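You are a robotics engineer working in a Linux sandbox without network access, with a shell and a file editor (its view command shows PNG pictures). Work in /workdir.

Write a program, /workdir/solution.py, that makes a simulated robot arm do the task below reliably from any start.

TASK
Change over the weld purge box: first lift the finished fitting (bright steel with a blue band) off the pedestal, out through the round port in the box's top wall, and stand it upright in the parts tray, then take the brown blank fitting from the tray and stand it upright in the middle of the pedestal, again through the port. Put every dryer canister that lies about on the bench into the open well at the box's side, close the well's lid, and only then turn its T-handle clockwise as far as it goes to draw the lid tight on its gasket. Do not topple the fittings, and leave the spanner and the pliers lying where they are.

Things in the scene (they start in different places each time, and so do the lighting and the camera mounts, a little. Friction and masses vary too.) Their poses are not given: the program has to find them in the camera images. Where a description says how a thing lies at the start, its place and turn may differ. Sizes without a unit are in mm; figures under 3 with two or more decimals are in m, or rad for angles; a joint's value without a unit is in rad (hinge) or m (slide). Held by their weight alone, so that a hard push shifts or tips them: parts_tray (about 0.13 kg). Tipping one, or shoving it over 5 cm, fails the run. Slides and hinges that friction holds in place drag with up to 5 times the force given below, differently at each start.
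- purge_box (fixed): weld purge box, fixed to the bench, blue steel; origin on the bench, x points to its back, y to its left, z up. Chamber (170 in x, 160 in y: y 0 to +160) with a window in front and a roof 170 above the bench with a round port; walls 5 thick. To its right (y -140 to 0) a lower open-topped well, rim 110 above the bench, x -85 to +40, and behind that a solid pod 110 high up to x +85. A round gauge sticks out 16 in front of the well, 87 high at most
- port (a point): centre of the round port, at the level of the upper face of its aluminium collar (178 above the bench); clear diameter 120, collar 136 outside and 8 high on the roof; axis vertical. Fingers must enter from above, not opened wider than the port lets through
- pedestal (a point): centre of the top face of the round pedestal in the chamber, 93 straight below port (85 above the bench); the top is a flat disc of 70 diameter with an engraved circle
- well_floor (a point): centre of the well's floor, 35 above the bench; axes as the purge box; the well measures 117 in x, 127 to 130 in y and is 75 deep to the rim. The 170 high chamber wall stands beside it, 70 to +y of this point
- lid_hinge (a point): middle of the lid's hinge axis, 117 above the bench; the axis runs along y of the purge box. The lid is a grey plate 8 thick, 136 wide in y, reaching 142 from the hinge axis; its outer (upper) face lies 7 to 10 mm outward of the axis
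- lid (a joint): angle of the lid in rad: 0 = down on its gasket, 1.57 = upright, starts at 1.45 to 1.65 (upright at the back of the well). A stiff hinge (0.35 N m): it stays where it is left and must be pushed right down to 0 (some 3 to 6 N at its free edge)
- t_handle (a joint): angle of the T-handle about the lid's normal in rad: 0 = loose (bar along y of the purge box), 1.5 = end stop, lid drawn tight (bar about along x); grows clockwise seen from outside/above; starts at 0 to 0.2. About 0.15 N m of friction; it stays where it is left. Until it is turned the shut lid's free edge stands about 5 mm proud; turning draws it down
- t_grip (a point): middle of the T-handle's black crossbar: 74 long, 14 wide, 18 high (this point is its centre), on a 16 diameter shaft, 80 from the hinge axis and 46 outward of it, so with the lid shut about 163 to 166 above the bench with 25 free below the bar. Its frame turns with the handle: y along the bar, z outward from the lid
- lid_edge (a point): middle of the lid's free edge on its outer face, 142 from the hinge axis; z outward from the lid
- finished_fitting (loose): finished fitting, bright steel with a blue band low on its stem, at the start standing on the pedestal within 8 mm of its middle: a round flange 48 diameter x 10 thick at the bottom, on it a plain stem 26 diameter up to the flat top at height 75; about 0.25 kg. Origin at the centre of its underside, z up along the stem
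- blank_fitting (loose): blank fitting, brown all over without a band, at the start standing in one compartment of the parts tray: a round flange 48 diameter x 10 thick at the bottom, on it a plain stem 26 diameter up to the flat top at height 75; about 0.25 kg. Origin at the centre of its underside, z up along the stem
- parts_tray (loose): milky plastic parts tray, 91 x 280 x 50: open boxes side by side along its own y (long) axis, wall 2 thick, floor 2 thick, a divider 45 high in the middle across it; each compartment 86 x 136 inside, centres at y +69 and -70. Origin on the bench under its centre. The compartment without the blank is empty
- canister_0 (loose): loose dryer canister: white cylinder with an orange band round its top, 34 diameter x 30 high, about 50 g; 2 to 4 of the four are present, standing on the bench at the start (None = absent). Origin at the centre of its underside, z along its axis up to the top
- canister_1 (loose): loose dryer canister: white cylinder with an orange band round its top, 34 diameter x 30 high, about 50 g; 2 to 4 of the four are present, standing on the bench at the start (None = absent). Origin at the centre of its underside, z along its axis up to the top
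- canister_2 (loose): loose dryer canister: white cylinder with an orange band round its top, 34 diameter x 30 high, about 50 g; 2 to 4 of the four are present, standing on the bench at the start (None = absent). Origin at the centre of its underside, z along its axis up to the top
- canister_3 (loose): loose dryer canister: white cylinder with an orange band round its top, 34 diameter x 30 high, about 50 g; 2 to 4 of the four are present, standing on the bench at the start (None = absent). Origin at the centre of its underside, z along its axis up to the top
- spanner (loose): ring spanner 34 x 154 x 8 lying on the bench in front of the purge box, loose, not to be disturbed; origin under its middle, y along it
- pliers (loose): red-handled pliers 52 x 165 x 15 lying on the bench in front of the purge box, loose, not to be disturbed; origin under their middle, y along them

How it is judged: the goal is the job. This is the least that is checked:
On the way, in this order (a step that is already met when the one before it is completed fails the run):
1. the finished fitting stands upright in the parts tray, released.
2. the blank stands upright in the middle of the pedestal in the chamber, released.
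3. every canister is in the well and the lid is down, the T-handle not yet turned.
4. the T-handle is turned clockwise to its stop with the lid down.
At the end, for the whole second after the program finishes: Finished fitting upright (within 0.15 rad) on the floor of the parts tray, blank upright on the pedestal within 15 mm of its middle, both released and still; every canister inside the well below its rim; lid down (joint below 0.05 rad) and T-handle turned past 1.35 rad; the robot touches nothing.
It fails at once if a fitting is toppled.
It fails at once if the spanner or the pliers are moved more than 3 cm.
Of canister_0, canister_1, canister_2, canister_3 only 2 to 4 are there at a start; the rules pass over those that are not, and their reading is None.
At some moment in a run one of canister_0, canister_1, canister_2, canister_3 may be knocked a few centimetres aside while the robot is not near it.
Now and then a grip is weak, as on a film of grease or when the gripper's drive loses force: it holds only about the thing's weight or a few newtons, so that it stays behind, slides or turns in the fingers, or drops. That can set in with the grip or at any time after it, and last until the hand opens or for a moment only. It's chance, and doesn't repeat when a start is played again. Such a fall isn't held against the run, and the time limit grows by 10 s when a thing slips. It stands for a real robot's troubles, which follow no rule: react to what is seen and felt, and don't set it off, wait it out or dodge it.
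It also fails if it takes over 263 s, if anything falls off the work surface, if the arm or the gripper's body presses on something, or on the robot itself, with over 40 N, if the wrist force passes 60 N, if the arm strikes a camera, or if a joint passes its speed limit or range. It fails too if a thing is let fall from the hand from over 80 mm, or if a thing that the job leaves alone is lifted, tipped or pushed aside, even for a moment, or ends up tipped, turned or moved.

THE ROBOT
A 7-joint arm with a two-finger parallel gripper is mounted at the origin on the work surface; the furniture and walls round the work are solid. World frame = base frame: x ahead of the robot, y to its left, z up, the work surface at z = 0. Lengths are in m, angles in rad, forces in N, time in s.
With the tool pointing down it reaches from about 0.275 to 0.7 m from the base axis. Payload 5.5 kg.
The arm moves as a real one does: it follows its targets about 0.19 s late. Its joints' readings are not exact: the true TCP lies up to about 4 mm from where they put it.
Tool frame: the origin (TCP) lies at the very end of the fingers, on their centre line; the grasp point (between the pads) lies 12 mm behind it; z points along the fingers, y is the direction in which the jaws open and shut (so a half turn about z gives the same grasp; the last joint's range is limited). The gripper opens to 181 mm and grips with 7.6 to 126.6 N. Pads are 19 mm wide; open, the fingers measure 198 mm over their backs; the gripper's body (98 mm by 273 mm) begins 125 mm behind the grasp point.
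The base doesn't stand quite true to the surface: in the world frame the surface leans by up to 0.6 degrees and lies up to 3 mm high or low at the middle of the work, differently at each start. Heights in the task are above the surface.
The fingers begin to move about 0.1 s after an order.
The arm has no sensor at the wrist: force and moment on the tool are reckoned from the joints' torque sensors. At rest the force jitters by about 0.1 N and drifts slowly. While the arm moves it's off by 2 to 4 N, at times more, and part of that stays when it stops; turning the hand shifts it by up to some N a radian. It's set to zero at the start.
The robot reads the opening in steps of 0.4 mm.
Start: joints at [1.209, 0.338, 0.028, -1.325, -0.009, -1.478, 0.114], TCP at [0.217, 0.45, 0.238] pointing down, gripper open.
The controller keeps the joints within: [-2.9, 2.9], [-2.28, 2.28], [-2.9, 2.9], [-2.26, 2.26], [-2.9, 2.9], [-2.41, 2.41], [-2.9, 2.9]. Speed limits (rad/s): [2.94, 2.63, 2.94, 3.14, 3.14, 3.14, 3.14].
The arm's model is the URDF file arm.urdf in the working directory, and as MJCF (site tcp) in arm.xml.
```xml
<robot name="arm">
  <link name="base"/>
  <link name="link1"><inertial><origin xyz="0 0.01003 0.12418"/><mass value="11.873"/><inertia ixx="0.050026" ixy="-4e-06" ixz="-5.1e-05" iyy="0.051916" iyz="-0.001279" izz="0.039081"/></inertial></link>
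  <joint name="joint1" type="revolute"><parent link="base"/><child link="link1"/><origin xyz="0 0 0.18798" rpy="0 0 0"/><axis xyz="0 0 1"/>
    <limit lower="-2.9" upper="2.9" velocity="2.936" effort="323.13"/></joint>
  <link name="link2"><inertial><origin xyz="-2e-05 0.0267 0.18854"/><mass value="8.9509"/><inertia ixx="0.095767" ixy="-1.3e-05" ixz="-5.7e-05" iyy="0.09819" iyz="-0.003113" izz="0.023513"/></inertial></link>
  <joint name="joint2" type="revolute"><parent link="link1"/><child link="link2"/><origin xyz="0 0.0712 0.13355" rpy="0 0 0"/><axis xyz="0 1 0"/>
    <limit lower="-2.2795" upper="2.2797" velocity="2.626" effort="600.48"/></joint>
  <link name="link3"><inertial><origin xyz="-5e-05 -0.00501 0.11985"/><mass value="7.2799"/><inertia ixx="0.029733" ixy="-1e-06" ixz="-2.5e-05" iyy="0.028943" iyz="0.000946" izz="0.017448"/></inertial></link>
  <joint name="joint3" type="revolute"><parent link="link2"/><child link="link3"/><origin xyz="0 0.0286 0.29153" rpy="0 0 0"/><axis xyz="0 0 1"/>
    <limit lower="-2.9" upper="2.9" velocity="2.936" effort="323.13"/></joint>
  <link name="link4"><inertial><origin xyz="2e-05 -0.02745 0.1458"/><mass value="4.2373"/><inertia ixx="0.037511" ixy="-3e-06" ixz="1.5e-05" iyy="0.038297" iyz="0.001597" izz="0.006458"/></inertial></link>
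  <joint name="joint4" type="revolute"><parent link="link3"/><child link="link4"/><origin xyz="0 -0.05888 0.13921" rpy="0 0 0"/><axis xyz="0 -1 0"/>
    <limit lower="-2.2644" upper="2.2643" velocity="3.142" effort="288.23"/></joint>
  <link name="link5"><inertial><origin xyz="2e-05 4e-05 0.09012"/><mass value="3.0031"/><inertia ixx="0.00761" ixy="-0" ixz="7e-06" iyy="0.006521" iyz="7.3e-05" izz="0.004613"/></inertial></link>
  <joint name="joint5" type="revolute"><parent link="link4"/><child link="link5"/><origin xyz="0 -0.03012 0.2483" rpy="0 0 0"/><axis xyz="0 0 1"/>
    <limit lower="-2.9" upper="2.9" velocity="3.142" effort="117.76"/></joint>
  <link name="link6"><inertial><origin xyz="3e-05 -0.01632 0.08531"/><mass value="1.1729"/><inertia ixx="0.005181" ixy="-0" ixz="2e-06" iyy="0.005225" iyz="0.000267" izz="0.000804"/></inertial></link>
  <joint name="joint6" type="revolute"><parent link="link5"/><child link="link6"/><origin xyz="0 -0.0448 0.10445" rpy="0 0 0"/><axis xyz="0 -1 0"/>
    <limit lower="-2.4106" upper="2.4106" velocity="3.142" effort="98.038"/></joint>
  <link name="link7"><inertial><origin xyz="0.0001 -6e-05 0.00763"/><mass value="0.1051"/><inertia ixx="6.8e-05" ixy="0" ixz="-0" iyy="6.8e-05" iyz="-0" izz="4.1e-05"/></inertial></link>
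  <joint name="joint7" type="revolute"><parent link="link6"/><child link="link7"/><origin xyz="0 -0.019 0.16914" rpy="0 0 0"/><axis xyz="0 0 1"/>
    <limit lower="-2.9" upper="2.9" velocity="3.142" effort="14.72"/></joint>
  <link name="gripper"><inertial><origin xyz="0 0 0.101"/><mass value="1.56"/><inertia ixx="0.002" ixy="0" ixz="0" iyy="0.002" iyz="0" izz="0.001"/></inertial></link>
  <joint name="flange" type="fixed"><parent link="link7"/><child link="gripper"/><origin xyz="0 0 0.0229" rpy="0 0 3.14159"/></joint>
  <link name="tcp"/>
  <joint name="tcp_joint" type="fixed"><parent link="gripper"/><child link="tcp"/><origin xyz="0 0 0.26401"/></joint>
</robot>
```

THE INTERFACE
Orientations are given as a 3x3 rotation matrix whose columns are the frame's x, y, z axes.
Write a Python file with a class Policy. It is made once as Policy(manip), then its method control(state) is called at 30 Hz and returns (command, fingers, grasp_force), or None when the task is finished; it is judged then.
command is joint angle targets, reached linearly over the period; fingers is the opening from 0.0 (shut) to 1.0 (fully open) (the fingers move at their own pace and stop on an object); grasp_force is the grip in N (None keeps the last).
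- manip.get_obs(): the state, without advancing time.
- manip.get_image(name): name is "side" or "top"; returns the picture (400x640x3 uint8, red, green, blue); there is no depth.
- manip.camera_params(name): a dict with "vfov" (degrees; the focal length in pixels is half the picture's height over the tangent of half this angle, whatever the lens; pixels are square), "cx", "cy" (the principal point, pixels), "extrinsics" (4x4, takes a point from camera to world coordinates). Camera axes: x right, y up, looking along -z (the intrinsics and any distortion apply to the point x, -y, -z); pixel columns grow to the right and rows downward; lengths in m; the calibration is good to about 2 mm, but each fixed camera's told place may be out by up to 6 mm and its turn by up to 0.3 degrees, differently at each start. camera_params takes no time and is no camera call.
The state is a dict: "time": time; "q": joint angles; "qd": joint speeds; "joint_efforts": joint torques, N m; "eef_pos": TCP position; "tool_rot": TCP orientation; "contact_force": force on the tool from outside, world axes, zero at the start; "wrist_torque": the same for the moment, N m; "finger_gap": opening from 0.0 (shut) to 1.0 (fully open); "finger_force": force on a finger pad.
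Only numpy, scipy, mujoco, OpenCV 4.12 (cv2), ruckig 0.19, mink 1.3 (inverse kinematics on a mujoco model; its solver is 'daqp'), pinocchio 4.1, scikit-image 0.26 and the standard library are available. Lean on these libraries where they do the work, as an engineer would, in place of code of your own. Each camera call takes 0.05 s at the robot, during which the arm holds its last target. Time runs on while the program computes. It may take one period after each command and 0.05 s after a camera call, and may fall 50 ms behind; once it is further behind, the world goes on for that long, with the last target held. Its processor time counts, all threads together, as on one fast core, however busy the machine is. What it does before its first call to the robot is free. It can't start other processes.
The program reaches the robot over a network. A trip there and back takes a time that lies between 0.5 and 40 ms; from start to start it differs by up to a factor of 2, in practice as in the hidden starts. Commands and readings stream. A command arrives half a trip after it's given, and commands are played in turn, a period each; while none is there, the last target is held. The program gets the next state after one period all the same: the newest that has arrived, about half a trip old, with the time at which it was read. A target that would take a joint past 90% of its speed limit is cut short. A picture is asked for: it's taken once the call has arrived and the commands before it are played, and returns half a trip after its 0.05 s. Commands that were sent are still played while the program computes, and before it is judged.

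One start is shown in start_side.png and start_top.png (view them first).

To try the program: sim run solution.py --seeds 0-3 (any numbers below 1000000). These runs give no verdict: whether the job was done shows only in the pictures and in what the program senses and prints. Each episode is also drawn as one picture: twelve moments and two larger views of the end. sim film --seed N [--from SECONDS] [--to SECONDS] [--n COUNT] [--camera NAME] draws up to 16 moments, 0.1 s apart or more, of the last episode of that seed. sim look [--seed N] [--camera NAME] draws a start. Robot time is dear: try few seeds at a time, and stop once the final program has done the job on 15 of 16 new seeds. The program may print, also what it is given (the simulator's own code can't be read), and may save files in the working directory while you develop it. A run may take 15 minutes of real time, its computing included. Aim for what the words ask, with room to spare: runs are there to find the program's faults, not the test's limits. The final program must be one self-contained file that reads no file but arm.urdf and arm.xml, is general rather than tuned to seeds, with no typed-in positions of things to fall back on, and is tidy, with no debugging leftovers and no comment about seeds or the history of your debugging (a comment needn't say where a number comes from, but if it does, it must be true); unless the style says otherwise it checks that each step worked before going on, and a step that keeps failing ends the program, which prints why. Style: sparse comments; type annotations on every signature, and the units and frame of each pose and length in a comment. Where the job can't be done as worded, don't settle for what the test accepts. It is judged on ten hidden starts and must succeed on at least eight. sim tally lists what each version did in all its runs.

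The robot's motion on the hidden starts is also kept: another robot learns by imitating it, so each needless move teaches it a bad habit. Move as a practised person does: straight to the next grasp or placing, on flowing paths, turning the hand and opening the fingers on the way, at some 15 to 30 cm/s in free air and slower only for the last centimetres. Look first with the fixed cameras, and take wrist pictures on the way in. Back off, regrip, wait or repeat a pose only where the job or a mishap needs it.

```bash
cd /workdir; ls -la; cat arm.xml; sim --help; sim run --help; nproc
```

View /workdir/start_side.png

View /workdir/start_top.png

```text
total 676
drwxr-xr-x  3 agent agent   4096 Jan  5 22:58 .
drwxr-xr-x 23 root  root    4096 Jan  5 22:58 ..
-rw-r--r--  1 agent agent   3493 Jan  1  1970 arm.urdf
-rw-r--r--  1 agent agent   2426 Jan  1  1970 arm.xml
drwxr-xr-x  2 agent agent   4096 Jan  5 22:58 pics
-rw-r--r--  1 agent agent 319865 Jan  1  1970 start_side.png
-rw-r--r--  1 agent agent 345780 Jan  1  1970 start_top.png
<mujoco model="arm">
  <compiler angle="radian" eulerseq="XYZ"/>
  <worldbody>
    <body name="link1" pos="0 0 0.18798" euler="0 0 0">
      <joint name="joint1" axis="0 0 1" range="-2.9 2.9" armature="12.3"/>
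      <inertial pos="0 0.01003 0.12418" mass="11.873" fullinertia="0.050026 0.051916 0.039081 -4e-06 -5.1e-05 -0.001279"/>
      <body name="link2" pos="0 0.0712 0.13355" euler="0 0 0">
        <joint name="joint2" axis="0 1 0" range="-2.2795 2.2797" armature="33.9"/>
        <inertial pos="-2e-05 0.0267 0.18854" mass="8.9509" fullinertia="0.095767 0.09819 0.023513 -1.3e-05 -5.7e-05 -0.003113"/>
        <body name="link3" pos="0 0.0286 0.29153" euler="0 0 0">
          <joint name="joint3" axis="0 0 1" range="-2.9 2.9" armature="11.5"/>
          <inertial pos="-5e-05 -0.00501 0.11985" mass="7.2799" fullinertia="0.029733 0.028943 0.017448 -1e-06 -2.5e-05 0.000946"/>
          <body name="link4" pos="0 -0.05888 0.13921" euler="0 0 0">
            <joint name="joint4" axis="0 -1 0" range="-2.2644 2.2643" armature="6.8"/>
            <inertial pos="2e-05 -0.02745 0.1458" mass="4.2373" fullinertia="0.037511 0.038297 0.006458 -3e-06 1.5e-05 0.001597"/>
            <body name="link5" pos="0 -0.03012 0.2483" euler="0 0 0">
              <joint name="joint5" axis="0 0 1" range="-2.9 2.9" armature="0.751"/>
              <inertial pos="2e-05 4e-05 0.09012" mass="3.0031" fullinertia="0.00761 0.006521 0.004613 -0 7e-06 7.3e-05"/>
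              <body name="link6" pos="0 -0.0448 0.10445" euler="0 0 0">
                <joint name="joint6" axis="0 -1 0" range="-2.4106 2.4106" armature="0.694"/>
                <inertial pos="3e-05 -0.01632 0.08531" mass="1.1729" fullinertia="0.005181 0.005225 0.000804 -0 2e-06 0.000267"/>
                <body name="link7" pos="0 -0.019 0.16914" euler="0 0 0">
                  <joint name="joint7" axis="0 0 1" range="-2.9 2.9" armature="0.0962"/>
                  <inertial pos="0.0001 -6e-05 0.00763" mass="0.1051" fullinertia="6.8e-05 6.8e-05 4.1e-05 0 -0 -0"/>
                  <body name="gripper" pos="0 0 0.0229" euler="0 0 3.14159">
                    <inertial pos="0 0 0.101" mass="1.56" diaginertia="0.002 0.002 0.001"/>
                    <site name="tcp" pos="0 0 0.26401"/>
                  </body>
                </body>
              </body>
            </body>
          </body>
        </body>
      </body>
    </body>
  </worldbody>
</mujoco>usage: sim [-h] {run,look,film,tally} ...

positional arguments:
  {run,look,film,tally}

options:
  -h, --help            show this help message and exit
usage: sim run [-h] [--seeds SEEDS] [--film] program

positional arguments:
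  program

options:
  -h, --help     show this help message and exit
  --seeds SEEDS
  --film
4
```

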